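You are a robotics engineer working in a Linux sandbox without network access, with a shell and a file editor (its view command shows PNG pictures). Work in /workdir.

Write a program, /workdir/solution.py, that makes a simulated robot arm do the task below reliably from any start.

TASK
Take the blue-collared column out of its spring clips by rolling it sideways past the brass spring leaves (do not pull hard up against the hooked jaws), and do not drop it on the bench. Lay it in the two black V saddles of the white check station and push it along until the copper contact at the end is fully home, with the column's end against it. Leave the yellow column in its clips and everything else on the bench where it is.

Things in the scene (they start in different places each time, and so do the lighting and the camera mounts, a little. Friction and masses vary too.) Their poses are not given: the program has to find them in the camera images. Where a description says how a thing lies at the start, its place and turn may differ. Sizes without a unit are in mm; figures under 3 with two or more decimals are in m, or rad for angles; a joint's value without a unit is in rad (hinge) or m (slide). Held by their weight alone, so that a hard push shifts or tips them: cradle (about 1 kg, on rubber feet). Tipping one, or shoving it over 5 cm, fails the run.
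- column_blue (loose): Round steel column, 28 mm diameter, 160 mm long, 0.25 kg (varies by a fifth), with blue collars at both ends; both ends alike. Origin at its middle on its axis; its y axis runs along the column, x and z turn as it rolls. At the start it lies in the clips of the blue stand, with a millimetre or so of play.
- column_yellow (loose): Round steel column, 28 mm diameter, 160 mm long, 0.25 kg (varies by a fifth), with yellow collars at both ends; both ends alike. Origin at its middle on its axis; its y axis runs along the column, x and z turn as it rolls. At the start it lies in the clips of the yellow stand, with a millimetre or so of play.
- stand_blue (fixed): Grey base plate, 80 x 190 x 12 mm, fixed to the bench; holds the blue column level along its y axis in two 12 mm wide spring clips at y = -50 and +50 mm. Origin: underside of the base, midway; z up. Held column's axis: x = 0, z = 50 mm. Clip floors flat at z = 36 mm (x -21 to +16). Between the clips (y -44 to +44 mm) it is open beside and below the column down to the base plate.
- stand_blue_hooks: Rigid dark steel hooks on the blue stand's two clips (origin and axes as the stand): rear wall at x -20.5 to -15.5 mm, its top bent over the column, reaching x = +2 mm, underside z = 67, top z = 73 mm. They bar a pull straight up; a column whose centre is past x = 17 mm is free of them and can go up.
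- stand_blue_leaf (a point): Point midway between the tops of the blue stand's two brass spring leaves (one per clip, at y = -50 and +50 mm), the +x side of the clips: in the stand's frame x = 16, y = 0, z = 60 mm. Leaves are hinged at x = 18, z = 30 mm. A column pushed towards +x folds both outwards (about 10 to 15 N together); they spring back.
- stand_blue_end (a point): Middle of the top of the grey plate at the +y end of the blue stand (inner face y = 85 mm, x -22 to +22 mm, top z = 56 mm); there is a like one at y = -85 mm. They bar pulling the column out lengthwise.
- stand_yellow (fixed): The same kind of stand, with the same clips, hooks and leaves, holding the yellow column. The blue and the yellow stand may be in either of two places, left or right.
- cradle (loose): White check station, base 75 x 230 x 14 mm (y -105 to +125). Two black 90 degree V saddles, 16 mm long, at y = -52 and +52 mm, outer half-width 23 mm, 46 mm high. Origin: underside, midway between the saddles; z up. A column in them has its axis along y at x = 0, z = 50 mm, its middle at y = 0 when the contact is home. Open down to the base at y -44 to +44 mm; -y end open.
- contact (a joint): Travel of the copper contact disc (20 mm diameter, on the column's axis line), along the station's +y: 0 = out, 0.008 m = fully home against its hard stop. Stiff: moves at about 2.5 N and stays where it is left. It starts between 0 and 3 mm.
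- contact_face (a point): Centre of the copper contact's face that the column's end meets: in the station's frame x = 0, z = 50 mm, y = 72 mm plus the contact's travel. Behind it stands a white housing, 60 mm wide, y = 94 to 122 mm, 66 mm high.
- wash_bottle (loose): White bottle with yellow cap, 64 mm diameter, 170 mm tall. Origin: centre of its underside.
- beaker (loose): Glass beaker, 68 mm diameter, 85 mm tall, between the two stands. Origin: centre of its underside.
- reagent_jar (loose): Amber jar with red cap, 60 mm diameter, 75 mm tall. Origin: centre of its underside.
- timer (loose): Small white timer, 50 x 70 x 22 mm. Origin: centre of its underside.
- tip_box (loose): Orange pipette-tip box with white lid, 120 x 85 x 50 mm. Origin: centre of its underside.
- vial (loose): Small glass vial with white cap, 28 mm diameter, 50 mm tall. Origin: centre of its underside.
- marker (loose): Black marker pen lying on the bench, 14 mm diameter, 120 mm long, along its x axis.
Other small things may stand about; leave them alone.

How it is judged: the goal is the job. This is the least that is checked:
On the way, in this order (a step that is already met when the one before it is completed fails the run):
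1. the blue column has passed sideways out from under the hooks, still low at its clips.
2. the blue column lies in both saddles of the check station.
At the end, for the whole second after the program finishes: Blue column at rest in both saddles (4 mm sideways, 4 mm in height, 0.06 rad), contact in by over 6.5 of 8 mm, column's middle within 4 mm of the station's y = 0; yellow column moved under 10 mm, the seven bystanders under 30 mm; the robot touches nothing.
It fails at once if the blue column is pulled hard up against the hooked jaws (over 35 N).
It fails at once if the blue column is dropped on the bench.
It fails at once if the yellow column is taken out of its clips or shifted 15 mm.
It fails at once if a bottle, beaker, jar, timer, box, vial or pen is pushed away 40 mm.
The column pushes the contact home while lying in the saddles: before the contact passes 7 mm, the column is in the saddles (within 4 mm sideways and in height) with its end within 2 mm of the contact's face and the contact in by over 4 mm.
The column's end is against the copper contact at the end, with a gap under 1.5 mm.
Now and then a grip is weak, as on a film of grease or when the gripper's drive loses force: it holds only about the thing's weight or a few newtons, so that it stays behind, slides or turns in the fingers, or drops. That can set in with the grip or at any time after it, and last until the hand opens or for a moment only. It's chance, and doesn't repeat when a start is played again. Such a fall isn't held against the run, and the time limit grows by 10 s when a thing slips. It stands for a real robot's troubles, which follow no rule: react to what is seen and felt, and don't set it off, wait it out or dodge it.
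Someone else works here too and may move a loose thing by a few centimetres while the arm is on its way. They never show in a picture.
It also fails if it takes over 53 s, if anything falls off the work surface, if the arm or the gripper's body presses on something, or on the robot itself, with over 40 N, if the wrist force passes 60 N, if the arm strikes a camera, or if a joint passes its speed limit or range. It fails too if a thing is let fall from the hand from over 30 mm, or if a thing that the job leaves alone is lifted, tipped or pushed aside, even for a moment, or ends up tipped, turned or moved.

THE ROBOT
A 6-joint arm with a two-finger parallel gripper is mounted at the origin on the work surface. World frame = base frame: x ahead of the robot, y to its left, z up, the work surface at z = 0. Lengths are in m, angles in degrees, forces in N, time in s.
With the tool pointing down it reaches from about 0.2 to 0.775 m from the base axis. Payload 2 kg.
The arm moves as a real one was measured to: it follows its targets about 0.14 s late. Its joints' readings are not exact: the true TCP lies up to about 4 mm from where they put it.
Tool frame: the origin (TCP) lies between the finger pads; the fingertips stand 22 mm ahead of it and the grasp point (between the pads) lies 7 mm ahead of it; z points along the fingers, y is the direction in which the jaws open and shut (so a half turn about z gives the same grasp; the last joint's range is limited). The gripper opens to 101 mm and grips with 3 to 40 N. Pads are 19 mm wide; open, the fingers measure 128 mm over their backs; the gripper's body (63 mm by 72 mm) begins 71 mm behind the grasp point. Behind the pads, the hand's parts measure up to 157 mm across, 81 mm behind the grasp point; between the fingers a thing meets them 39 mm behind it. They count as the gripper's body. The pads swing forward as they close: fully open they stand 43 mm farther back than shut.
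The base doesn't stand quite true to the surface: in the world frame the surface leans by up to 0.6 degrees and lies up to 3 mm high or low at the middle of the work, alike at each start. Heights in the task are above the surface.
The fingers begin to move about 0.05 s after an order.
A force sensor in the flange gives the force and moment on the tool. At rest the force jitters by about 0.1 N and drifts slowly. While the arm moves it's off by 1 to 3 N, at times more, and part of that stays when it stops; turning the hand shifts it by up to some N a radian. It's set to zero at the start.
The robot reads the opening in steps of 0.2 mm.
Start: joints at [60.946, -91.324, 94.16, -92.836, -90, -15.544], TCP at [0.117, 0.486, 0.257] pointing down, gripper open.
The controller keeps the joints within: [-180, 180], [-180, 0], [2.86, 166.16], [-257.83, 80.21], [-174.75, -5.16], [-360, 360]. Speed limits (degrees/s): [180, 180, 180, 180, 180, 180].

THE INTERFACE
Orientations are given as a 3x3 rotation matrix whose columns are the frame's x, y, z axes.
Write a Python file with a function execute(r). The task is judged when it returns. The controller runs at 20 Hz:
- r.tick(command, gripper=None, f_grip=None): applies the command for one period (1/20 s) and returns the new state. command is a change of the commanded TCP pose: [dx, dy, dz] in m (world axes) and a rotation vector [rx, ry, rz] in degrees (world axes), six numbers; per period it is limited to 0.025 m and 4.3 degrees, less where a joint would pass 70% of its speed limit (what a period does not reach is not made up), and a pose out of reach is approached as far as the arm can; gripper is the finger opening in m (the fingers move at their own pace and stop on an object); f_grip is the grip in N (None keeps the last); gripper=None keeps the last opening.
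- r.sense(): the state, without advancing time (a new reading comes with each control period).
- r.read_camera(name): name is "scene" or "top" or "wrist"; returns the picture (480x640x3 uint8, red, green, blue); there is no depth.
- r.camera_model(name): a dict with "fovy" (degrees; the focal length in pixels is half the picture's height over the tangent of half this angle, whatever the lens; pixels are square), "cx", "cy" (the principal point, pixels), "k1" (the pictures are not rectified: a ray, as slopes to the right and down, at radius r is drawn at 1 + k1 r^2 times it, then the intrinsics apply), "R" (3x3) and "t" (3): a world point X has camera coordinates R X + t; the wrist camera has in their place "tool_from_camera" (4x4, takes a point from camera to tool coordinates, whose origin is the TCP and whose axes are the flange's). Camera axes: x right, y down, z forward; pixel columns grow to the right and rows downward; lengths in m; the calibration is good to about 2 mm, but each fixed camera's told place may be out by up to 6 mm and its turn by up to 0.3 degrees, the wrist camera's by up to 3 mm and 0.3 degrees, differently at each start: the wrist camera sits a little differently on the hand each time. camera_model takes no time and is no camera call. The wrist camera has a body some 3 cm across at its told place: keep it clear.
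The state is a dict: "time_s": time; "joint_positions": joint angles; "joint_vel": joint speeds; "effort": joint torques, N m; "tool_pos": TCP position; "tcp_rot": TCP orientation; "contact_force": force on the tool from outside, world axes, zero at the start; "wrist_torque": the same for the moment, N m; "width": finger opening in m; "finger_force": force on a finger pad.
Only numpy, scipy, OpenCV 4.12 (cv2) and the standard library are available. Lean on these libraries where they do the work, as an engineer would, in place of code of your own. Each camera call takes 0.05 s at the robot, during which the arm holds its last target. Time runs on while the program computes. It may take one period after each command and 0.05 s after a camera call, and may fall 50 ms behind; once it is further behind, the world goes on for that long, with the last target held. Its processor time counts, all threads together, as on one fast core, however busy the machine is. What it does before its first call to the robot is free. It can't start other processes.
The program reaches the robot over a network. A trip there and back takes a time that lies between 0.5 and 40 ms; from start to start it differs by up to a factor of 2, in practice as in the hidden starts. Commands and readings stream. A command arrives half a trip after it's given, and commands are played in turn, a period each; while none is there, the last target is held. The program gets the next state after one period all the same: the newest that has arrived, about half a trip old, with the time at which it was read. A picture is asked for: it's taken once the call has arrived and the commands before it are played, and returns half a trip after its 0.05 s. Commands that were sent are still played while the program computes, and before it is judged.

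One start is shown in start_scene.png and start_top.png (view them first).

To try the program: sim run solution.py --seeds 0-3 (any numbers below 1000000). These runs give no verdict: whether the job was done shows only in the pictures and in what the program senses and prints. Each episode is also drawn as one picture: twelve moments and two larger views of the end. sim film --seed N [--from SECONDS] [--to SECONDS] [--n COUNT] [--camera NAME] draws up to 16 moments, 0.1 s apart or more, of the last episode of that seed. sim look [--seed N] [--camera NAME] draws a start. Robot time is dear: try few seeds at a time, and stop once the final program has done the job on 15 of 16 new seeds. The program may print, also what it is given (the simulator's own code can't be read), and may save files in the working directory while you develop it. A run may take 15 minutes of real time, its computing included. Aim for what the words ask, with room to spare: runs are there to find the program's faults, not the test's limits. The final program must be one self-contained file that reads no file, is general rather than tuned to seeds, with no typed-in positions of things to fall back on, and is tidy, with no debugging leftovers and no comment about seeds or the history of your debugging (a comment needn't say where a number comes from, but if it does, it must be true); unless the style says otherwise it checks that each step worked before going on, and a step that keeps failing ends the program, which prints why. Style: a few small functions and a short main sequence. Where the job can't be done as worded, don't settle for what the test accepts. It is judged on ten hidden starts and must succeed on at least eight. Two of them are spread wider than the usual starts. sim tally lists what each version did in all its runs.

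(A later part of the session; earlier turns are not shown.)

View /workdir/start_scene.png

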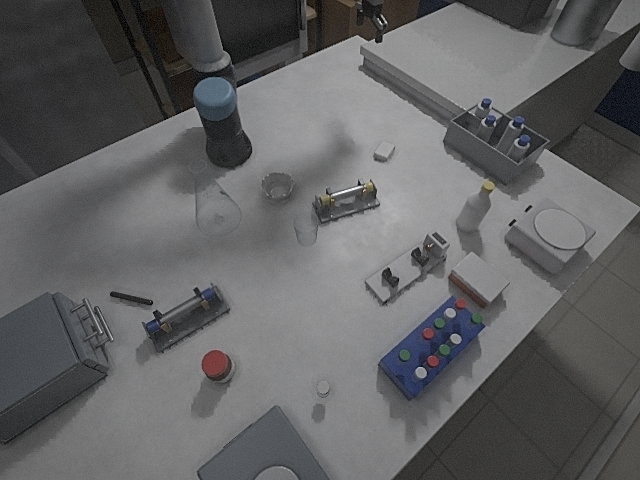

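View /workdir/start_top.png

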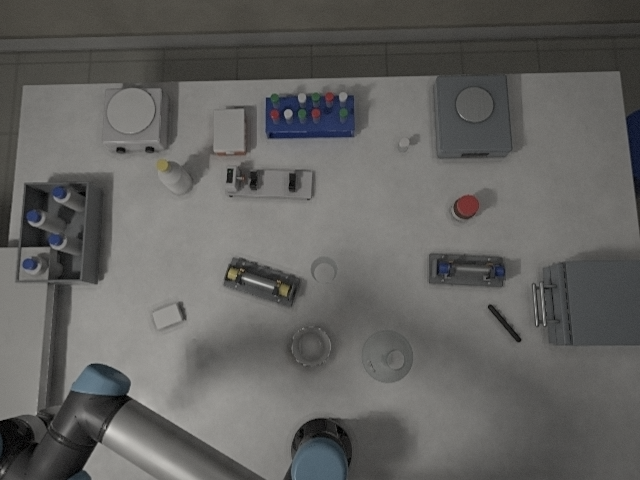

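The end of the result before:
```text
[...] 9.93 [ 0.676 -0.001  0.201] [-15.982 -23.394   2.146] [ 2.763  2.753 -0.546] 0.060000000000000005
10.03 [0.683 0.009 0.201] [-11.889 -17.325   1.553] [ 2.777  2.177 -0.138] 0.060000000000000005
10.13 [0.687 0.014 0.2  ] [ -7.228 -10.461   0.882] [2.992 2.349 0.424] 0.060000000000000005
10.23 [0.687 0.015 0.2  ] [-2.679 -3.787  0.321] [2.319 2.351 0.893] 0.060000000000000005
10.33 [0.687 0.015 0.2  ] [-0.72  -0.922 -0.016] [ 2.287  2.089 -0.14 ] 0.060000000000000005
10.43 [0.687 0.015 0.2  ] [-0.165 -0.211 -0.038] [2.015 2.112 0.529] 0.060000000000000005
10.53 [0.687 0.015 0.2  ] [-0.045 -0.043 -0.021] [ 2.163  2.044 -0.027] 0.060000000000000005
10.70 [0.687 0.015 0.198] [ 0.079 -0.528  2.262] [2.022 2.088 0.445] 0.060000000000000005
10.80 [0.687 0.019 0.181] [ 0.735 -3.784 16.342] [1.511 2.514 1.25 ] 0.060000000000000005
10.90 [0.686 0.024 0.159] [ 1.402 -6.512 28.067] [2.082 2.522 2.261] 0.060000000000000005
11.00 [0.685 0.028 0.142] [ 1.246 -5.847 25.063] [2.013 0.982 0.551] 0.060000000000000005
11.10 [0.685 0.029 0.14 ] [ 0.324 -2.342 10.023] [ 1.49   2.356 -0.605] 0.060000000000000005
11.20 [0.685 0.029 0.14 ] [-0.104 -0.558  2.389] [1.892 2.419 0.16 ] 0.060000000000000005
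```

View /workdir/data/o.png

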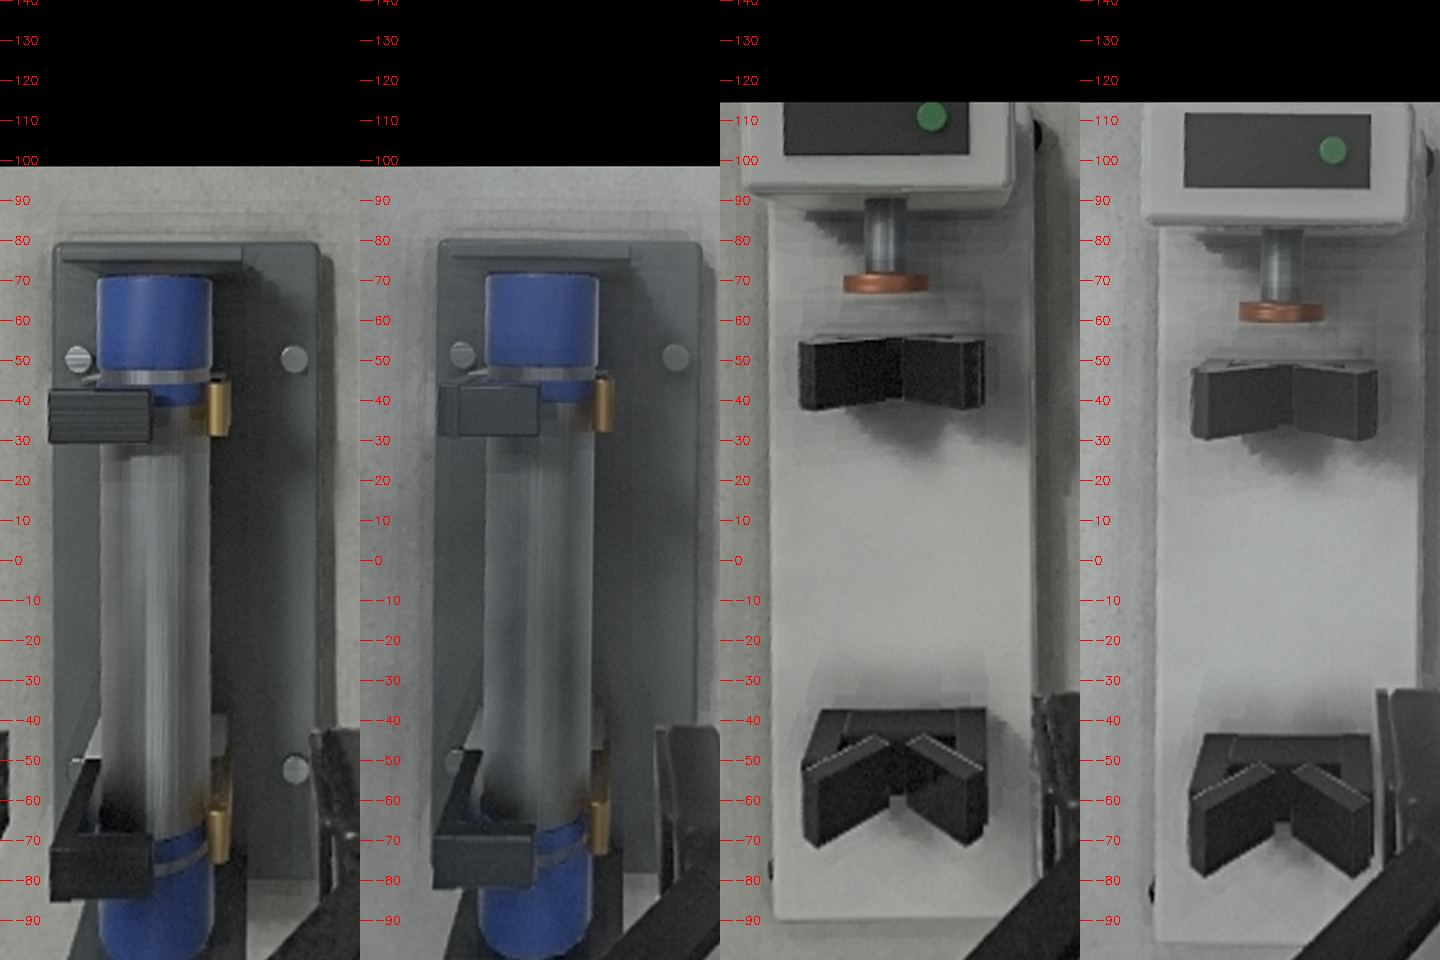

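```bash
cd /workdir; cat > solution.py <<'E'
"""Move the blue column from its clips to the check station and push the contact home.

A pose is (x, y, z, yaw, pitch) in m and rad. Its y axis runs along the column, and its
origin is the column's middle: for the stand and the station, that of a column lying in them.
"""
from itertools import permutations, product

import cv2
import numpy as np
from scipy import ndimage, optimize
from scipy.spatial.transform import Rotation

DT = 0.05
AXIS_HEIGHT = 0.050     # of a column in the clips or the saddles
RADIUS, HALF_LENGTH = 0.014, 0.080
HALF_PAD = 0.0095
TRAVEL_HEIGHT = 0.24    # the fingertips clear the bottle
OPEN, GRIP = 0.050, 25.0
TRIES = 4
HAND_DOWN = Rotation.from_matrix([[0, 1, 0], [1, 0, 0], [0, 0, -1]])  # camera at the +y end


class Setback(Exception):
    """A step did not work, but the job can be taken up again."""


class Failure(Exception):
    """The job cannot go on."""


# ---------------------------------------------------------------- geometry

def turn(pose):
    return Rotation.from_euler("ZX", pose[3:])


def shifted(pose, x=0.0, y=0.0, z=0.0):
    """The pose moved along its own axes."""
    return np.r_[pose[:3] + turn(pose).apply([x, y, z]), pose[3:]]


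def offset(pose, frame):
    """Where the pose's origin lies in the frame."""
    return turn(frame).inv().apply(pose[:3] - frame[:3])


def level(pose, z):
    return np.r_[pose[:2], z, pose[3], 0.0]


def box(xs, ys, zs):
    return np.array(list(product(xs, ys, zs))) / 1000


def drum(radius, ys):
    angles = np.linspace(0, 2 * np.pi, 20, endpoint=False)
    return np.array([(radius * np.cos(a), y, radius * np.sin(a)) for a in angles for y in ys]) / 1000


# What the cameras look for: a colour cue and the corners of a convex solid, given in mm.
COLLARS = [("blue", drum(14.2, (s * 48, s * 80))) for s in (1, -1)]
SADDLES = [("dark", box((-22, 22), (s * 44, s * 60), (-36, -6))) for s in (1, -1)]
DISPLAY = [("dark", box((-21, 21), (100, 116), (16,)))]
CONTACT = [("copper", drum(10, (80, 84)))]  # when fully home
LEAVES = {side: [("brass", box((side * 14, side * 19), (s * 44, s * 56), (4, 10))) for s in (1, -1)]
          for side in (1, -1)}


# ---------------------------------------------------------------- vision

class View:
    """One picture, with its camera's geometry and its colour cues (0 to 1)."""

    def __init__(self, r, name):
        picture, model, state = r.read_camera(name), r.camera_model(name), r.sense()
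        if name == "wrist":
            mount = np.asarray(model["tool_from_camera"])
            self.rot = (state["tcp_rot"] @ mount[:3, :3]).T
            self.eye = state["tool_pos"] + state["tcp_rot"] @ mount[:3, 3]
        else:
            self.rot = np.asarray(model["R"])
            self.eye = -self.rot.T @ model["t"]
        self.focal = picture.shape[0] / 2 / np.tan(np.radians(model["fovy"]) / 2)
        self.matrix = np.array([[self.focal, 0, model["cx"]], [0, self.focal, model["cy"]], [0, 0, 1]])
        self.lens = np.array([model["k1"], 0, 0, 0])
        self.scale = self.focal / (self.eye[2] - AXIS_HEIGHT)  # pixels per m
        self.cues = self.colour_cues(picture)
        self.row_sums = {cue: np.cumsum(image, axis=1) for cue, image in self.cues.items()}

    def colour_cues(self, picture):
        bench = np.percentile(picture[::8, ::8].reshape(-1, 3), 70, axis=0)
        red, green, blue = cv2.split(np.float32(picture) / np.float32(bench))
        total = red + green + blue + 0.15
        white = cv2.dilate(cv2.blur(total, (3, 3)), np.ones((int(0.04 * self.scale) | 1,) * 2))
        cues = {"blue": (blue - red) / total / 0.2,
                "brass": (green - blue) / total / 0.15,
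                "copper": (red - green) / total / 0.15,
                "dark": (0.7 - total / white) / 0.3}
        return {cue: np.clip(image, 0, 1) for cue, image in cues.items()}

    def outline(self, points):
        pixels, _ = cv2.projectPoints((points - self.eye) @ self.rot.T, np.zeros(3), np.zeros(3),
                                      self.matrix, self.lens)
        return cv2.convexHull(np.float32(pixels))[:, 0]

    def on_plane(self, pixels, z):
        slopes = cv2.undistortPoints(np.float64(pixels)[:, None], self.matrix, self.lens)[:, 0]
        rays = np.c_[slopes, np.ones(len(slopes))] @ self.rot
        return self.eye + rays * (z - self.eye[2]) / rays[:, 2:]

    def cover(self, cue, outline):
        """The cue summed over the inside of an outline (Green's theorem), and the area."""
        edges = np.roll(outline, -1, axis=0) - outline
        x, y = (outline + edges * np.linspace(0.05, 0.95, 10)[:, None, None]).T
        sums = ndimage.map_coordinates(self.row_sums[cue], [y, x - 0.5], order=1, mode="nearest")
        return np.array([sums.mean(axis=1) @ edges[:, 1], cv2.contourArea(outline)])


def outlines(view, parts, pose):
    rot = turn(pose)
    return [(cue, view.outline(rot.apply(corners) + pose[:3])) for cue, corners in parts]


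def contrast(view, parts, pose):
    """How well the least visible part stands out from its surroundings: 0 not at all, 1 fully."""
    scores = []
    for cue, outline in outlines(view, parts, pose):
        middle = (outline.min(axis=0) + outline.max(axis=0)) / 2
        inside = view.cover(cue, outline)
        around = view.cover(cue, middle + 1.7 * (outline - middle)) - inside
        scores.append(inside[0] / inside[1] - around[0] / around[1])
    return min(scores)


def fit(views, parts, pose, free):
    """Adjust the free entries of the pose until the parts cover their colours best."""
    steps = np.diag([0.003, 0.003, 0.003, 0.03, 0.05])[list(free)]

    def cost(u):
        return sum(view.cover(cue, outline) @ (-1, 0.5)
                   for view in views for cue, outline in outlines(view, parts, pose + u @ steps))

    simplex = np.r_[np.zeros((1, len(free))), np.eye(len(free))]
    best = optimize.minimize(cost, simplex[0], method="Nelder-Mead",
                             options={"initial_simplex": simplex, "xatol": 0.03, "fatol": 0.5})
    return pose + best.x @ steps


def search(view, parts, z, plausible):
    """The best plausible level pose with the first two parts on blobs of their colour, or None."""
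    cue = view.cues[parts[0][0]]
    front, back = (corners.mean(axis=0) for _, corners in parts[:2])
    size = int(0.022 * view.scale) | 1
    blobs = cv2.GaussianBlur(cue, (0, 0), size / 3) - cv2.blur(cue, (3 * size,) * 2)
    peaks = np.argwhere((blobs == cv2.dilate(blobs, np.ones((size, size)))) & (blobs > 0.12))
    if len(peaks) < 2:
        return None
    poses = []
    for a, b in permutations(view.on_plane(peaks[:, ::-1], z + front[2]), 2):
        if abs(np.hypot(*(a - b)[:2]) - (front - back)[1]) < 0.022:
            poses.append(np.r_[(a + b)[:2] / 2, z, np.arctan2(b[0] - a[0], a[1] - b[1]), 0.0])
    poses = sorted(filter(plausible, poses), key=lambda pose: -contrast(view, parts, pose))
    poses = [fit([view], parts, pose, (0, 1, 3)) for pose in poses[:2]]
    best = max(poses, key=lambda pose: contrast(view, parts, pose), default=None)
    return best if best is not None and contrast(view, parts, best) > 0.3 else None


def in_reach(pose):
    return pose[0] > 0 and 0.2 < np.hypot(*pose[:2]) < 0.78


def near(guess, distance):
    return lambda pose: np.hypot(*(pose - guess)[:2]) < distance and np.cos(pose[3] - guess[3]) > 0.8
E
cat > dev/t3.py <<'E'
import sys; sys.path.insert(0,'.')
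from solution import *; import pickle,glob,time
np.set_printoptions(precision=4,suppress=True,linewidth=150)
class R:
    def __init__(s,x): s.x=x
    def read_camera(s,n): return s.x[1]
    def camera_model(s,n): return s.x[2]
    def sense(s): return s.x[3]
V=lambda x:View(R(x),x[0])
if __name__=='__main__':
  for k in (4,5):
    s,l=pickle.load(open('data/p1_%d.pkl'%k,'rb'))
    t=time.time();v=V(s[0]);print('view',time.time()-t)
    t=time.time();c=search(v,COLLARS,.05,lambda p:in_reach(p) and np.cos(p[3])>0);print(c,contrast(v,COLLARS,c),time.time()-t)
    t=time.time();st=search(v,SADDLES+DISPLAY,.05,in_reach);print(st,contrast(v,SADDLES+DISPLAY,st),time.time()-t)
    for i in range(2,6):
        v=V(s[i]);t=time.time();p=search(v,COLLARS,.05,near(c,.04))
        if p is None: print(None);continue
        q=fit([v],COLLARS,p,range(5));print(p,q,contrast(v,COLLARS,q),[contrast(v,LEAVES[k],q) for k in (1,-1)],time.time()-t)
    for i in range(6,10):
        v=V(s[i]);t=time.time();p=search(v,SADDLES,.05,near(st,.06))
        if p is None: print(None);continue
        q=fit([v],SADDLES,p,range(4));cp=fit([v],CONTACT,shifted(p,y=-.006),(0,1));d=fit([v],DISPLAY,p,(0,1))
        print(p,q[2],contrast(v,SADDLES,p),offset(cp,p),contrast(v,CONTACT,cp),offset(d,p),time.time()-t)
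  # top pictures of other starts, with a typical camera model
  for i in [2]+list(range(4,16)):
    im=cv2.imread('pics/look_%d.png'%i)[...,::-1].copy(); v=V(('top',im,s[0][2],s[0][3]))
    c=search(v,COLLARS,.05,lambda p:in_reach(p) and np.cos(p[3])>0);st=search(v,SADDLES+DISPLAY,.05,in_reach)
    print(i,c,c is not None and contrast(v,COLLARS,c),st,st is not None and contrast(v,SADDLES+DISPLAY,st))
E
python3 dev/t3.py
```

```text
view 0.030381202697753906
[ 0.4303  0.2467  0.05   -0.296   0.    ] 0.4557454106180445 0.02810955047607422
[ 0.6914 -0.1222  0.05   -0.3034  0.    ] 0.7553813594236173 0.13090038299560547
[ 0.4215  0.2404  0.05   -0.2987  0.    ] [ 0.422   0.2407  0.0536 -0.2903 -0.0613] 0.49711142986955237 [np.float64(0.2701363210515229), np.float64(-0.00522758125979264)] 0.03537392616271973
[ 0.422   0.2405  0.05   -0.2967  0.    ] [ 0.4219  0.2408  0.0493 -0.2876 -0.1189] 0.4597409237839518 [np.float64(0.2566608753066377), np.float64(-0.0003108375644687515)] 0.05310773849487305
[ 0.4218  0.2402  0.05   -0.2993  0.    ] [ 0.4228  0.2405  0.0516 -0.2851 -0.0579] 0.4113826468162178 [np.float64(0.2734986479378155), np.float64(-0.0009664603435223261)] 0.04100179672241211
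[ 0.4205  0.2389  0.05   -0.3079  0.    ] [ 0.4198  0.2388  0.0445 -0.2964 -0.115 ] 0.329101460858546 [np.float64(0.17347613355782354), np.float64(-0.001039576348305136)] 0.05088090896606445
[ 0.6842 -0.1266  0.05   -0.2819  0.    ] 0.051675791119317284 0.7996697785398625 [-0.0004 -0.0068  0.    ] 0.5901035011555612 [0.0006 0.0031 0.    ] 0.061415672302246094
[ 0.6838 -0.1272  0.05   -0.2954  0.    ] 0.050346630639963474 0.7637729204532182 [-0.0006 -0.0062  0.    ] 0.6426937961438063 [-0.0013  0.0041  0.    ] 0.04793381690979004
[ 0.683  -0.1269  0.05   -0.2999  0.    ] 0.04977671490141636 0.6480755214181455 [-0.0008 -0.0059  0.    ] 0.6414943587420525 [-0.0012  0.0039  0.    ] 0.04733157157897949
[ 0.6836 -0.128   0.05   -0.3007  0.    ] 0.04996056363945091 0.746800942407496 [-0.001  -0.0055  0.    ] 0.6849252831565911 [-0.0013  0.0078  0.    ] 0.04075908660888672
view 0.010962963104248047
[ 0.5282 -0.2111  0.05    0.2728  0.    ] 0.5327035740014929 0.028714418411254883
[0.6861 0.0452 0.05   0.16   0.    ] 0.6370619849671525 0.14510631561279297
[ 0.5299 -0.2198  0.05    0.2633  0.    ] [ 0.53   -0.2194  0.0514  0.2702 -0.0709] 0.4831718774373373 [np.float64(0.20033676085818292), np.float64(-0.0018378849437265664)] 0.04393911361694336
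[ 0.5298 -0.2197  0.05    0.261   0.    ] [ 0.5298 -0.2191  0.0465  0.2736 -0.1519] 0.47124594503107153 [np.float64(0.18985966425135983), np.float64(-0.00435311652148811)] 0.04375314712524414
[ 0.5301 -0.2199  0.05    0.263   0.    ] [ 0.5297 -0.2206  0.0464  0.2692 -0.142 ] 0.43285406158496903 [np.float64(0.2330042047724996), np.float64(-0.0020160438652015488)] 0.03781557083129883
None
[0.6905 0.0326 0.05   0.1388 0.    ] 0.052435479430944905 0.7854646951021031 [-0.0009 -0.0061  0.    ] 0.43334836411254724 [-0.0007  0.0031  0.    ] 0.041104793548583984
[0.6905 0.0325 0.05   0.1358 0.    ] 0.05092917960287715 0.7032824257569161 [-0.0011 -0.0064  0.    ] 0.4765924727094364 [-0.0009  0.0034  0.    ] 0.041272640228271484
[0.6896 0.0315 0.05   0.115  0.    ] 0.0473608012240479 0.6120023466355633 [-0.0022 -0.0053  0.    ] 0.5040579940567382 [-0.0036  0.0046  0.    ] 0.05344986915588379
[0.691  0.032  0.05   0.1381 0.    ] 0.05147193150718182 0.594732615148937 [-0.0014 -0.0059  0.    ] 0.5355888643214646 [-0.0011  0.0037  0.    ] 0.05133700370788574
2 [ 0.5008  0.2     0.05   -0.2828  0.    ] 0.49876051394822074 [ 0.5916 -0.0999  0.05   -0.118   0.    ] 0.873510450720267
4 [ 0.531  -0.355   0.05    0.0058  0.    ] 0.5173899401513731 [ 0.6537 -0.0131  0.05   -0.329   0.    ] 0.6319043075850976
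5 [ 0.5437  0.1569  0.05   -0.2845  0.    ] 0.5062814712736657 [ 0.6297 -0.122   0.05    0.0649  0.    ] 0.7550423626979019
6 [ 0.3729 -0.2762  0.05   -0.1288  0.    ] 0.5325908168198688 [ 0.0839  0.5487  0.05   -2.118   0.    ] 0.4089119072331396
7 [ 0.5491  0.3203  0.05   -0.1134  0.    ] 0.33871501337957344 [ 0.5284 -0.0214  0.05    0.0684  0.    ] 0.6473721501485874
8 [ 0.4735 -0.1649  0.05   -0.2107  0.    ] 0.4469062611747834 [ 0.6345  0.0129  0.05   -0.2398  0.    ] 0.528662628044781
9 [0.522  0.414  0.05   0.1185 0.    ] 0.45148456897569067 [0.6119 0.0078 0.05   0.1928 0.    ] 0.7616285239757045
10 [ 0.5329 -0.2985  0.05    0.1705  0.    ] 0.5313954441195211 [ 0.6809  0.0091  0.05   -0.1331  0.    ] 0.7907281844142696
11 [ 0.4257  0.2286  0.05   -0.2574  0.    ] 0.3212186138752352 [ 0.7022 -0.0596  0.05   -0.2069  0.    ] 0.7520263124119971
12 [ 0.5354  0.2733  0.05   -0.3035  0.    ] 0.5481606655481025 [ 0.5333 -0.0658  0.05    0.287   0.    ] 0.7335200546648903
13 [ 0.5121 -0.1457  0.05   -0.2309  0.    ] 0.4671416466235661 [0.702  0.0345 0.05   0.099  0.    ] 0.8029275405751534
14 [ 0.4989 -0.1898  0.05   -0.1603  0.    ] 0.39926397327622076 [ 0.0426  0.5552  0.05   -2.2183  0.    ] 0.3034448669428355
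15 [ 0.3916 -0.2946  0.05    0.1778  0.    ] 0.43878329621449574 [ 0.721  -0.0068  0.05   -0.0513  0.    ] 0.680877083838553
```

```bash
cd /workdir; cat > dev/t4.py <<'E'
import sys; sys.path.insert(0,'dev')
from t3 import *
s,l=pickle.load(open('data/p1_5.pkl','rb'))
rows=[]
for i in (6,14,7,11):
    im=cv2.imread('pics/look_%d.png'%i)[...,::-1].copy(); v=V(('top',im,s[0][2],s[0][3]))
    c=lambda a:cv2.resize(a[140:310,170:480],None,fx=1.6,fy=1.6,interpolation=cv2.INTER_NEAREST)
    rows.append(np.hstack([c(im[...,::-1])]+[c(cv2.cvtColor(np.uint8(v.cues[k]*255),cv2.COLOR_GRAY2BGR)) for k in('dark','blue')]))
cv2.imwrite('data/o.png',np.vstack(rows))
rows=[]
for i in (3,7):
    v=V(s[i]); rows.append(np.hstack([s[i][1][:380,170:470,::-1]]+[cv2.cvtColor(np.uint8(v.cues[k][:380,170:470]*255),cv2.COLOR_GRAY2BGR) for k in v.cues]))
cv2.imwrite('data/o2.png',np.vstack(rows))
E
python3 dev/t4.py
```

View /workdir/data/o.png

View /workdir/data/o2.png

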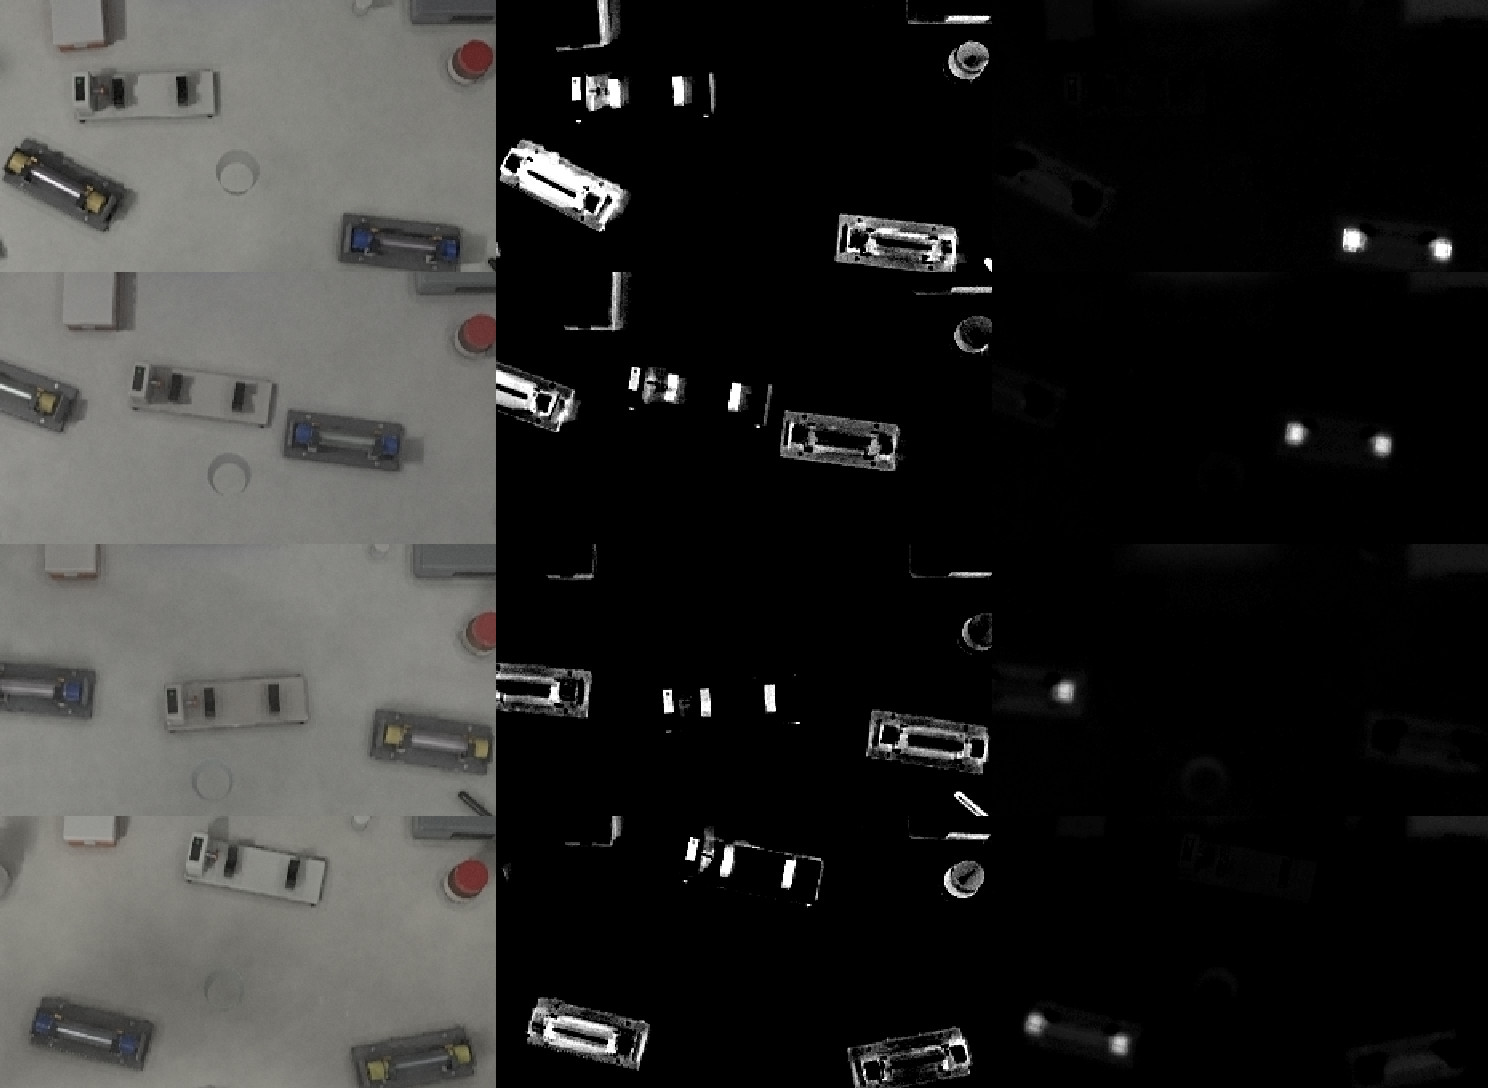

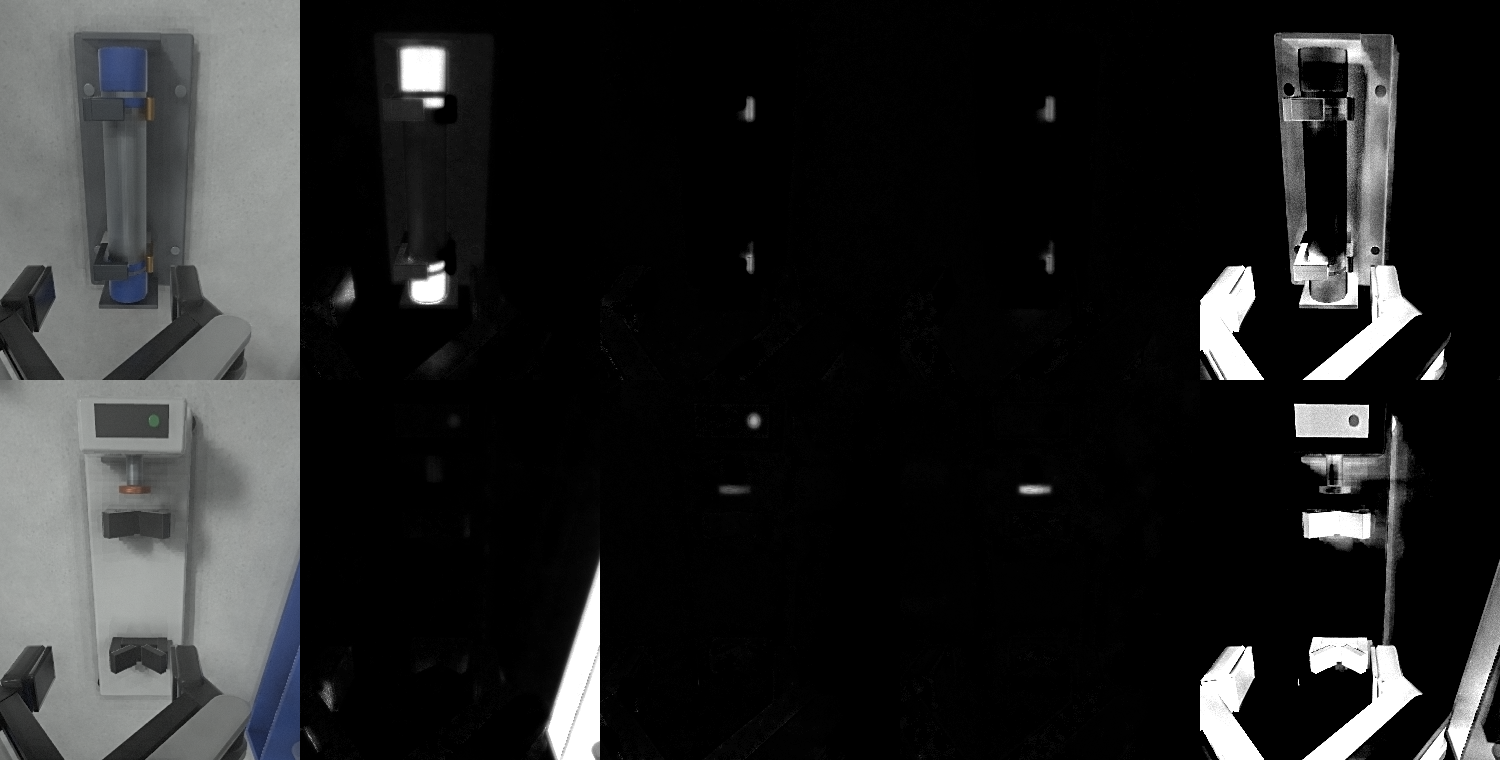

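```bash
cd /workdir; python3 - <<'E'
s=open('solution.py').read()
s=s.replace('"dark": (0.7 - total / white) / 0.3}','"dark": (0.8 - total / white) / 0.7}')
s=s.replace('drum(14.2, (s * 48, s * 80))','drum(14.2, (s * 56, s * 80))')
s=s.replace('box((-21, 21), (100, 116), (16,))','box((-20, 20), (102, 118), (16,))')
s=s[:s.index('def search(')]
s+='''def search(view, parts, heights, plausible):
    """The best plausible level pose with the first two parts on blobs of their colour, or None."""
    cue = view.cues[parts[0][0]]
    front, back = (corners.mean(axis=0) for _, corners in parts[:2])
    size = int(0.016 * view.scale) | 1
    blobs = cv2.GaussianBlur(cue, (0, 0), size / 3) - cv2.blur(cue, (3 * size,) * 2)
    peaks = np.argwhere((blobs == cv2.dilate(blobs, np.ones((size, size)))) & (blobs > 0.12))
    if len(peaks) < 2:
        return None
    poses = []
    for z in heights:
        spots = view.on_plane(peaks[:, ::-1], z + front[2])[:, :2]
        pairs = np.argwhere(abs(spatial.distance.cdist(spots, spots) - (front - back)[1]) < 0.018)
        poses += [np.r_[(a + b) / 2, z, np.arctan2(b[0] - a[0], a[1] - b[1]), 0] for a, b in spots[pairs]]
    score = partial(contrast, view, parts)
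    poses = sorted(filter(plausible, poses), key=score)[-3:]
    best = max((fit([view], parts, pose, (0, 1, 3)) for pose in poses), key=score, default=None)
    return best if best is not None and score(best) > VISIBLE else None


def near(guess, distance):
    return lambda pose: np.hypot(*(pose - guess)[:2]) < distance and np.cos(pose[3] - guess[3]) > 0.6


def survey(r, parts, heights, plausible=lambda pose: True):
    """A rough pose within the arm's reach from the fixed cameras, or None."""
    for name in ("top", "scene"):
        pose = search(View(r, name), parts, heights,
                      lambda p: p[0] > 0.18 and np.hypot(*p[:2]) < 0.78 and plausible(p))
        if pose is not None:
            return pose
    return None


# ---------------------------------------------------------------- motion

class Arm:
    """Keeps the commanded pose of the hand and watches the force and the grip."""

    def __init__(self, r):
        self.r = r
        self.state = r.sense()
        along = self.state["tcp_rot"][:, 0]
        self.pose = self.home = np.r_[self.state["tool_pos"], np.arctan2(-along[0], along[1]), 0]
        self.force = self.state["contact_force"]
        self.opening = OPEN
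        self.holding = False

    def step(self, pose):
        spin = (turn(pose) * turn(self.pose).inv()).as_rotvec(degrees=True)
        self.state = self.r.tick(np.r_[(pose - self.pose)[:3], spin], self.opening, GRIP)
        self.pose = pose
        self.force = (self.force + self.state["contact_force"]) / 2

    def move(self, goal, speed=0.4, limit=20.0):
        """Go straight to the goal and settle. Meeting `limit` N, stop there and return False."""
        start, span, unloaded = self.pose, goal - self.pose, self.force
        seconds = max(np.linalg.norm(span[:3]) / speed, np.linalg.norm(span[3:]) / 1.2)
        rates = np.convolve(np.ones(int(seconds / DT) + 1), np.ones(int(speed / DT) + 2))
        for share in np.cumsum(np.r_[rates, np.zeros(SETTLE)]) / rates.sum():
            self.step(start + share * span)
            if self.holding and self.state["width"] < 1.5 * RADIUS:
                raise Setback("the column slipped out of the fingers")
            if np.linalg.norm(self.force - unloaded) > limit:
                stopped = np.r_[self.state["tool_pos"], self.pose[3:]]
                for _ in range(SETTLE):
                    self.step(stopped)
                return False
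        return True

    def go(self, goal, speed=0.4, limit=20.0):
        if not self.move(goal, speed, limit):
            raise Setback("the hand met something in its way")

    def fingers(self, opening):
        """Open or close the fingers and wait until they stand still."""
        self.opening, self.holding = opening, False
        widths = []
        while len(widths) < 6 or (np.ptp(widths[-4:]) > 0.0005 and len(widths) < 40):
            self.step(self.pose)
            widths.append(self.state["width"])
        return widths[-1]

    def park(self):
        """Rise and go back to the start, out of the fixed cameras' sight of the work."""
        self.go(np.r_[self.pose[:2], TRAVEL_HEIGHT, self.pose[3:]], limit=40.0)
        self.go(self.home)

    def look(self):
        return View(self.r, "wrist")


# ---------------------------------------------------------------- steps

def locate_column(arm, station):
    """The blue column's pose from two wrist pictures, pointing the station's way, and the nearer view."""
    heights = (AXIS_HEIGHT, RADIUS)
    guess = survey(arm.r, COLLARS, heights, lambda pose: np.cos(pose[3] - station[3]) >= 0)
    if guess is None:
        raise Setback("the blue column is not to be seen within reach")
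    views = []
    for x, y, z in ((-0.07, -0.04, TRAVEL_HEIGHT), (0.0, -0.04, 0.14)):
        arm.go(level(shifted(guess, x, y), z))
        views.append(arm.look())
        guess = search(views[-1], COLLARS, heights, near(guess, 0.08))
        if guess is None:
            raise Setback("the wrist camera does not see the blue column")
    column = fit(views, COLLARS, guess, range(5))
    if min(contrast(view, COLLARS, column) for view in views) < VISIBLE:
        raise Setback("the column moved between two pictures")
    return column, views[-1]


def leaf_side(view, stand):
    """+1 or -1: the way along the pose's x axis in which the brass leaves stand."""
    brass = {side: contrast(view, parts, stand) for side, parts in LEAVES.items()}
    side = max(brass, key=brass.get)
    if brass[side] - brass[-side] < 0.05:
        raise Setback("cannot tell the leaves from the hooks")
    return side


def held_column(arm, view):
    """The pose of the column in the fingers, from the collar under the wrist camera."""
    guess = search_line(view, COLLARS[:1], shifted(arm.pose, z=-0.005), 0.03)
    column = fit([view], COLLARS[:1], guess, range(3))
    if contrast(view, COLLARS[:1], column) < VISIBLE:
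        raise Setback("the column does not lie straight in the fingers")
    return column


def search_line(view, parts, pose, reach):
    """The pose slid along its y axis to where the parts stand out best."""
    return max((shifted(pose, y=y) for y in np.arange(-reach, reach, 0.002)),
               key=partial(contrast, view, parts))


def grip(arm, hand):
    """Come down over the column and close the fingers on it."""
    arm.go(shifted(hand, z=0.055))
    if not arm.move(hand, 0.06, limit=8.0):
        arm.move(shifted(arm.pose, z=0.008), 0.06)
    if abs(arm.fingers(0.0) - 2 * RADIUS) > 0.007:
        raise Setback("the fingers did not close on the column")
    arm.holding = True


def unclip(arm, stand, side):
    """Take the column sideways past the leaves until it is seen to be clear of the hooks."""
    grip(arm, shifted(stand, x=side * 0.001, z=0.004))
    out = 0.0
    for _ in range(3):
        arm.go(shifted(arm.pose, x=side * (0.023 - out), z=0.0005), 0.025, limit=35.0)
        out = side * offset(held_column(arm, arm.look()), stand)[0]
        print("out", out)
        if out > 0.020:
            return
        if out < 0.012:
            break
    raise Setback("the column stayed under the hooks")


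def locate_station(arm, guess):
    """The station's pose, looking past the held column. It may have been moved meanwhile."""
    for _ in range(TRIES):
        arm.go(level(shifted(guess, x=-0.055, y=-0.03), 0.17), 0.3)
        station = search(arm.look(), SADDLES + CONTACT_ANY, (AXIS_HEIGHT,), near(guess, 0.09))
        if station is None:
            arm.park()
            guess = find_station(arm.r)
            arm.go(level(guess, TRAVEL_HEIGHT))
        elif near(guess, 0.025)(station):
            return station
        else:
            guess = station
    raise Failure("the wrist camera does not find the check station")


def find_station(r):
    station = survey(r, SADDLES + DISPLAY, (AXIS_HEIGHT,))
    if station is None:
        raise Failure("the check station is not to be seen within reach")
    return station


def find_contact(view, station):
    """The pose of a column with its end on the contact, or None if the contact is not in its place."""
    contact = fit([view], CONTACT, search_line(view, CONTACT, shifted(station, y=-0.004), 0.01), (0, 1))
    seen = contrast(view, CONTACT, contact) > 0.12 and abs(offset(contact, station)[0]) < 0.005
    return contact if seen else None


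def lay_down(arm, station):
    """Lower the column into the saddles, just short of the contact, and let go once it bears on them."""
    for _ in range(TRIES):
        station = locate_station(arm, station)
        held = offset(held_column(arm, arm.look()), arm.pose)
        print("station", station, "held", held)
        arm.go(shifted(station, *(np.array([0, -0.013, 0.05]) - held)), 0.3)
        contact = find_contact(arm.look(), station)
        if contact is not None:
            break
    else:
        raise Failure("the check station keeps moving")
    print("contact", offset(contact, station))
    landing = shifted(station, *(np.array([0, offset(contact, station)[1] - 0.005, 0]) - held))
    if arm.move(shifted(landing, z=0.011), 0.08, limit=6.0):
        arm.move(shifted(landing, z=-0.011), 0.01, limit=4.0)
    print("touch", offset(arm.pose, landing))
    arm.fingers(OPEN)
    return station


def inspect(arm, station):
    """From above: the column's pose, the way the contact has left to go, and the gap between them."""
    arm.go(level(arm.pose, 0.115))
    arm.opening = OPEN
    arm.go(level(shifted(station, y=-0.01), 0.14))
    view = arm.look()
    column = search(view, COLLARS, (AXIS_HEIGHT,), near(station, 0.04))
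    contact = find_contact(view, station)
    if column is None or contact is None or abs(offset(column, contact)[0]) > 0.004:
        raise Setback("the column does not lie in the saddles")
    home = fit([view], DISPLAY, station, (0, 1))
    front = fit([view], COLLARS[:1], column, (0, 1))
    print("inspect", offset(column, station), column[3] - station[3], offset(home, station), offset(contact, station), offset(front, station))
    return front, offset(home, contact)[1], offset(contact, front)[1]


def push_home(arm, station):
    """Push the column's free end with the shut fingers until the contact is seen to be home."""
    for attempt in range(TRIES):
        column, left, gap = inspect(arm, station)
        print("left", left, "gap", gap, arm.state["time_s"])
        if attempt:
            return
        touch = shifted(column, y=-HALF_LENGTH - HALF_PAD, z=0.012)
        arm.opening = 0.0
        arm.go(shifted(touch, y=-0.008, z=0.05))
        arm.go(shifted(touch, y=-0.008), 0.06, limit=8.0)
        arm.move(shifted(touch, y=gap + left + 0.004), 0.008, limit=9.0)
        print("stop", offset(arm.pose, touch))
        arm.move(shifted(arm.pose, y=-0.005), 0.04)
    raise Failure("the contact will not go home")


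def execute(r):
    arm, stand = Arm(r), None
    try:
        station = find_station(r)
        for _ in range(TRIES):
            try:
                column, view = locate_column(arm, station)
                print("column", column, arm.state["time_s"])
                if stand is None:
                    side, stand = leaf_side(view, level(column, column[2])), level(column, column[2])
                if np.linalg.norm(offset(column, stand)) < 0.010:
                    unclip(arm, stand, side)
                else:
                    grip(arm, shifted(column, z=0.010))
                arm.go(shifted(arm.pose, z=0.04), 0.06, limit=30.0)
                arm.go(level(arm.pose, 0.15), 0.2)
                station = lay_down(arm, station)
                push_home(arm, station)
                print("Done: the column lies in the saddles and the contact is home.")
                return
            except Setback as setback:
                print(f"Setback: {setback}.", arm.state["time_s"])
                arm.fingers(OPEN)
                arm.park()
        raise Failure("too many setbacks")
    except (Failure, Setback) as failure:
        print(f"Stopped: {failure}.")
'''
s=s.replace('from itertools import permutations, product','from functools import partial\nfrom itertools import product').replace('ndimage, optimize','ndimage, optimize, spatial')
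s=s.replace("TRIES = 4\n","TRIES = 4\nSETTLE = 6              # periods that the arm needs to catch up with its target\nVISIBLE = 0.22          # least contrast of a thing that counts as seen\n")
s=s.replace("LEAVES = {",'CONTACT_ANY = []\nLEAVES = {')
s=s.replace('HAND_DOWN = Rotation.from_matrix([[0, 1, 0], [1, 0, 0], [0, 0, -1]])  # camera at the +y end\n','')
open('solution.py','w').write(s)
E
cat > dev/t3.py <<'E'
import sys; sys.path.insert(0,'.')
from solution import *; import pickle,glob,time
np.set_printoptions(precision=4,suppress=True,linewidth=150)
class R:
    def __init__(s,x): s.x=x
    def read_camera(s,n): return s.x[1]
    def camera_model(s,n): return s.x[2]
    def sense(s): return s.x[3]
V=lambda x:View(R(x),x[0])
if __name__=='__main__':
  for k in (4,5):
    s,l=pickle.load(open('data/p1_%d.pkl'%k,'rb'))
    for j in (1,0):
      t=time.time();c=survey(R(s[j]),COLLARS,(.05,.014),lambda p: np.cos(p[3])>0);print(c,contrast(V(s[j]),COLLARS,c),time.time()-t)
      t=time.time();st=survey(R(s[j]),SADDLES+DISPLAY,(.05,));print(st,contrast(V(s[j]),SADDLES+DISPLAY,st),time.time()-t)
    for i in range(2,5):
        v=V(s[i]);t=time.time();p=search(v,COLLARS,(.05,.014),near(c,.04))
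        if p is None: print(None);continue
        q=fit([v],COLLARS,p,range(5));print(p,q,contrast(v,COLLARS,q),[contrast(v,LEAVES[k],q) for k in (1,-1)],time.time()-t)
    for i in range(6,10):
        v=V(s[i]);t=time.time();p=search(v,SADDLES,(.05,),near(st,.06))
        if p is None: print(None);continue
        cp=find_contact(v,p);d=fit([v],DISPLAY,p,(0,1))
        print(p,contrast(v,SADDLES,p),offset(cp,p),contrast(v,CONTACT,cp),offset(d,p),time.time()-t)
  for i in [2]+list(range(4,16)):
    im=cv2.imread('pics/look_%d.png'%i)[...,::-1].copy(); x=('top',im,s[0][2],s[0][3]);v=V(x)
    c=survey(R(x),COLLARS,(.05,.014),lambda p:np.cos(p[3])>0);st=survey(R(x),SADDLES+DISPLAY,(.05,))
    print(i,c,c is not None and contrast(v,COLLARS,c),st,st is not None and contrast(v,SADDLES+DISPLAY,st))
E
python3 dev/t3.py
cat > dev/rec.py <<'E'
import sys,os,pickle,time; sys.path.insert(0,'/workdir')
import numpy as np, solution
class Rec:
    def __init__(s,r): s.r=r;s.log=[];s.shots=[]
    def tick(s,c,g=None,f=None):
        st=s.r.tick(c,g,f);s.log.append(dict(st,c=np.array(c),g=g));return st
    def sense(s): return s.r.sense()
    def camera_model(s,n): return s.r.camera_model(n)
    def read_camera(s,n):
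        im=s.r.read_camera(n);s.shots.append((n,im,s.r.camera_model(n),s.r.sense()));return im
def execute(r,cls=Rec):
    np.set_printoptions(precision=4,suppress=True,linewidth=150)
    q=cls(r)
    try: solution.execute(q)
    finally:
        os.makedirs('runs',exist_ok=True)
        f='runs/r%03d.pkl'%len(os.listdir('runs'));pickle.dump((q.shots,q.log),open(f,'wb'));print(f)
E
```

```text
[ 0.4157  0.2536  0.05   -0.3284  0.    ] 0.3227148279748181 0.07087326049804688
[ 0.682  -0.1229  0.05   -0.3109  0.    ] 0.4821019509748531 0.12351632118225098
[ 0.4306  0.2467  0.05   -0.2962  0.    ] 0.5467534276016912 0.04802823066711426
[ 0.69   -0.1226  0.05   -0.2824  0.    ] 0.5544633505201693 0.10019636154174805
[ 0.4214  0.2393  0.05   -0.3009  0.    ] [ 0.4221  0.2402  0.0514 -0.2816 -0.1817] 0.6392879394997862 [np.float64(0.24931401690247448), np.float64(-2.13408736525587e-05)] 0.07151627540588379
[ 0.4222  0.2407  0.05   -0.2976  0.    ] [ 0.4226  0.2413  0.0513 -0.2871 -0.0911] 0.5485633201629576 [np.float64(0.21113492952114726), np.float64(-1.4695587239898887e-05)] 0.054261207580566406
[ 0.422   0.2405  0.05   -0.3001  0.    ] [ 0.4222  0.2404  0.0515 -0.293  -0.0575] 0.511201049625996 [np.float64(0.34917517383658303), np.float64(-0.0001916443947129387)] 0.03997397422790527
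[ 0.684  -0.1264  0.05   -0.2875  0.    ] 0.5786912042016782 [-0.0006 -0.0069  0.    ] 0.5895434062644175 [-0.0001  0.0005  0.    ] 0.054950714111328125
[ 0.6842 -0.1273  0.05   -0.2953  0.    ] 0.598324361800683 [-0.0011 -0.0062  0.    ] 0.6427223491069157 [-0.0011  0.0021  0.    ] 0.059857845306396484
[ 0.6832 -0.1269  0.05   -0.2995  0.    ] 0.46609890357484196 [-0.0009 -0.0059  0.    ] 0.6415700516207752 [-0.0014  0.0015  0.    ] 0.058789730072021484
[ 0.6846 -0.1275  0.05   -0.2984  0.    ] 0.5822893807128091 [-0.0016 -0.0061  0.    ] 0.6846516735463171 [-0.0017  0.0013  0.    ] 0.06694531440734863
[ 0.5369 -0.2185  0.05    0.2588  0.    ] 0.6108538073571166 0.05553722381591797
[0.6956 0.0337 0.05   0.1543 0.    ] 0.6003252340056623 0.14557695388793945
[ 0.5285 -0.2115  0.05    0.2731  0.    ] 0.5962774120688007 0.04394078254699707
[0.6861 0.0448 0.05   0.1618 0.    ] 0.5705810294924794 0.11129331588745117
[ 0.5302 -0.2206  0.05    0.2628  0.    ] [ 0.5298 -0.219   0.0484  0.2707 -0.1749] 0.6008183998260002 [np.float64(0.18532038435208686), np.float64(-0.0008006863025683971)] 0.07213234901428223
[ 0.5305 -0.2209  0.05    0.2618  0.    ] [ 0.5301 -0.2184  0.0506  0.2737 -0.0887] 0.561252802837935 [np.float64(0.17913231635819735), np.float64(0.00042055877876978083)] 0.0460970401763916
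[ 0.53   -0.2195  0.05    0.2627  0.    ] [ 0.5297 -0.2196  0.0465  0.2704 -0.1304] 0.526609703344549 [np.float64(0.1946812656609725), np.float64(-0.0033354683874804087)] 0.05814194679260254
[0.6906 0.0326 0.05   0.1388 0.    ] 0.429829414121002 [-0.0011 -0.0061  0.    ] 0.4329504159624683 [-0.0013  0.0012  0.    ] 0.026119470596313477
[0.6905 0.0325 0.05   0.1359 0.    ] 0.4289768464991825 [-0.0011 -0.0064  0.    ] 0.4766516501288649 [-0.0014  0.0014  0.    ] 0.04314112663269043
[0.6897 0.0322 0.05   0.1293 0.    ] 0.4350270519805189 [-0.0013 -0.0059  0.    ] 0.5056924553975284 [-0.0019  0.0017  0.    ] 0.06099724769592285
[0.6912 0.032  0.05   0.1385 0.    ] 0.43390649851122814 [-0.0016 -0.0058  0.    ] 0.5357254263514012 [-0.0015  0.0017  0.    ] 0.02755880355834961
2 [ 0.501   0.1998  0.05   -0.2862  0.    ] 0.586353636670032 [ 0.5916 -0.1005  0.05   -0.1189  0.    ] 0.6688584931945698
4 [ 0.5313 -0.3553  0.05    0.0083  0.    ] 0.5965304916635097 [ 0.6562 -0.0142  0.05   -0.3108  0.    ] 0.5256805726138952
5 [ 0.5442  0.1571  0.05   -0.2881  0.    ] 0.5826286298598303 [ 0.6285 -0.1227  0.05    0.0849  0.    ] 0.5803190661217724
6 [ 0.3731 -0.2767  0.05   -0.127   0.    ] 0.5868710857452767 [0.6409 0.127  0.05   0.0864 0.    ] 0.5466174028957862
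7 [ 0.5493  0.3206  0.05   -0.1148  0.    ] 0.4105681574594298 [ 0.5194 -0.0223  0.05    0.0002  0.    ] 0.4716460630950464
8 [ 0.4737 -0.1645  0.05   -0.2106  0.    ] 0.5268082710706179 [ 0.6339  0.0127  0.05   -0.229   0.    ] 0.3824527169304659
9 [0.522  0.4158 0.05   0.1165 0.    ] 0.5226729645410927 [0.6119 0.007  0.05   0.1888 0.    ] 0.5491486496314825
10 [ 0.5331 -0.2988  0.05    0.1732  0.    ] 0.5976176813835419 [ 0.68    0.0085  0.05   -0.1443  0.    ] 0.6442367373831527
11 [ 0.426   0.2287  0.05   -0.2585  0.    ] 0.38316423453340964 [ 0.7023 -0.0599  0.05   -0.2103  0.    ] 0.4739524533168139
12 [ 0.5358  0.2736  0.05   -0.3034  0.    ] 0.6251770981541778 [ 0.5333 -0.0674  0.05    0.2819  0.    ] 0.5138356510601206
13 [ 0.5122 -0.1458  0.05   -0.2313  0.    ] 0.5503123553486959 [0.7054 0.0341 0.05   0.1083 0.    ] 0.6464542598369489
14 [ 0.499  -0.1907  0.05   -0.1584  0.    ] 0.4831713348780437 [ 0.5855  0.0332  0.05   -0.152   0.    ] 0.4219050856077043
15 [ 0.392  -0.2959  0.05    0.1817  0.    ] 0.5506164179323159 [ 0.7203 -0.0076  0.05   -0.0633  0.    ] 0.5771879914358372
```

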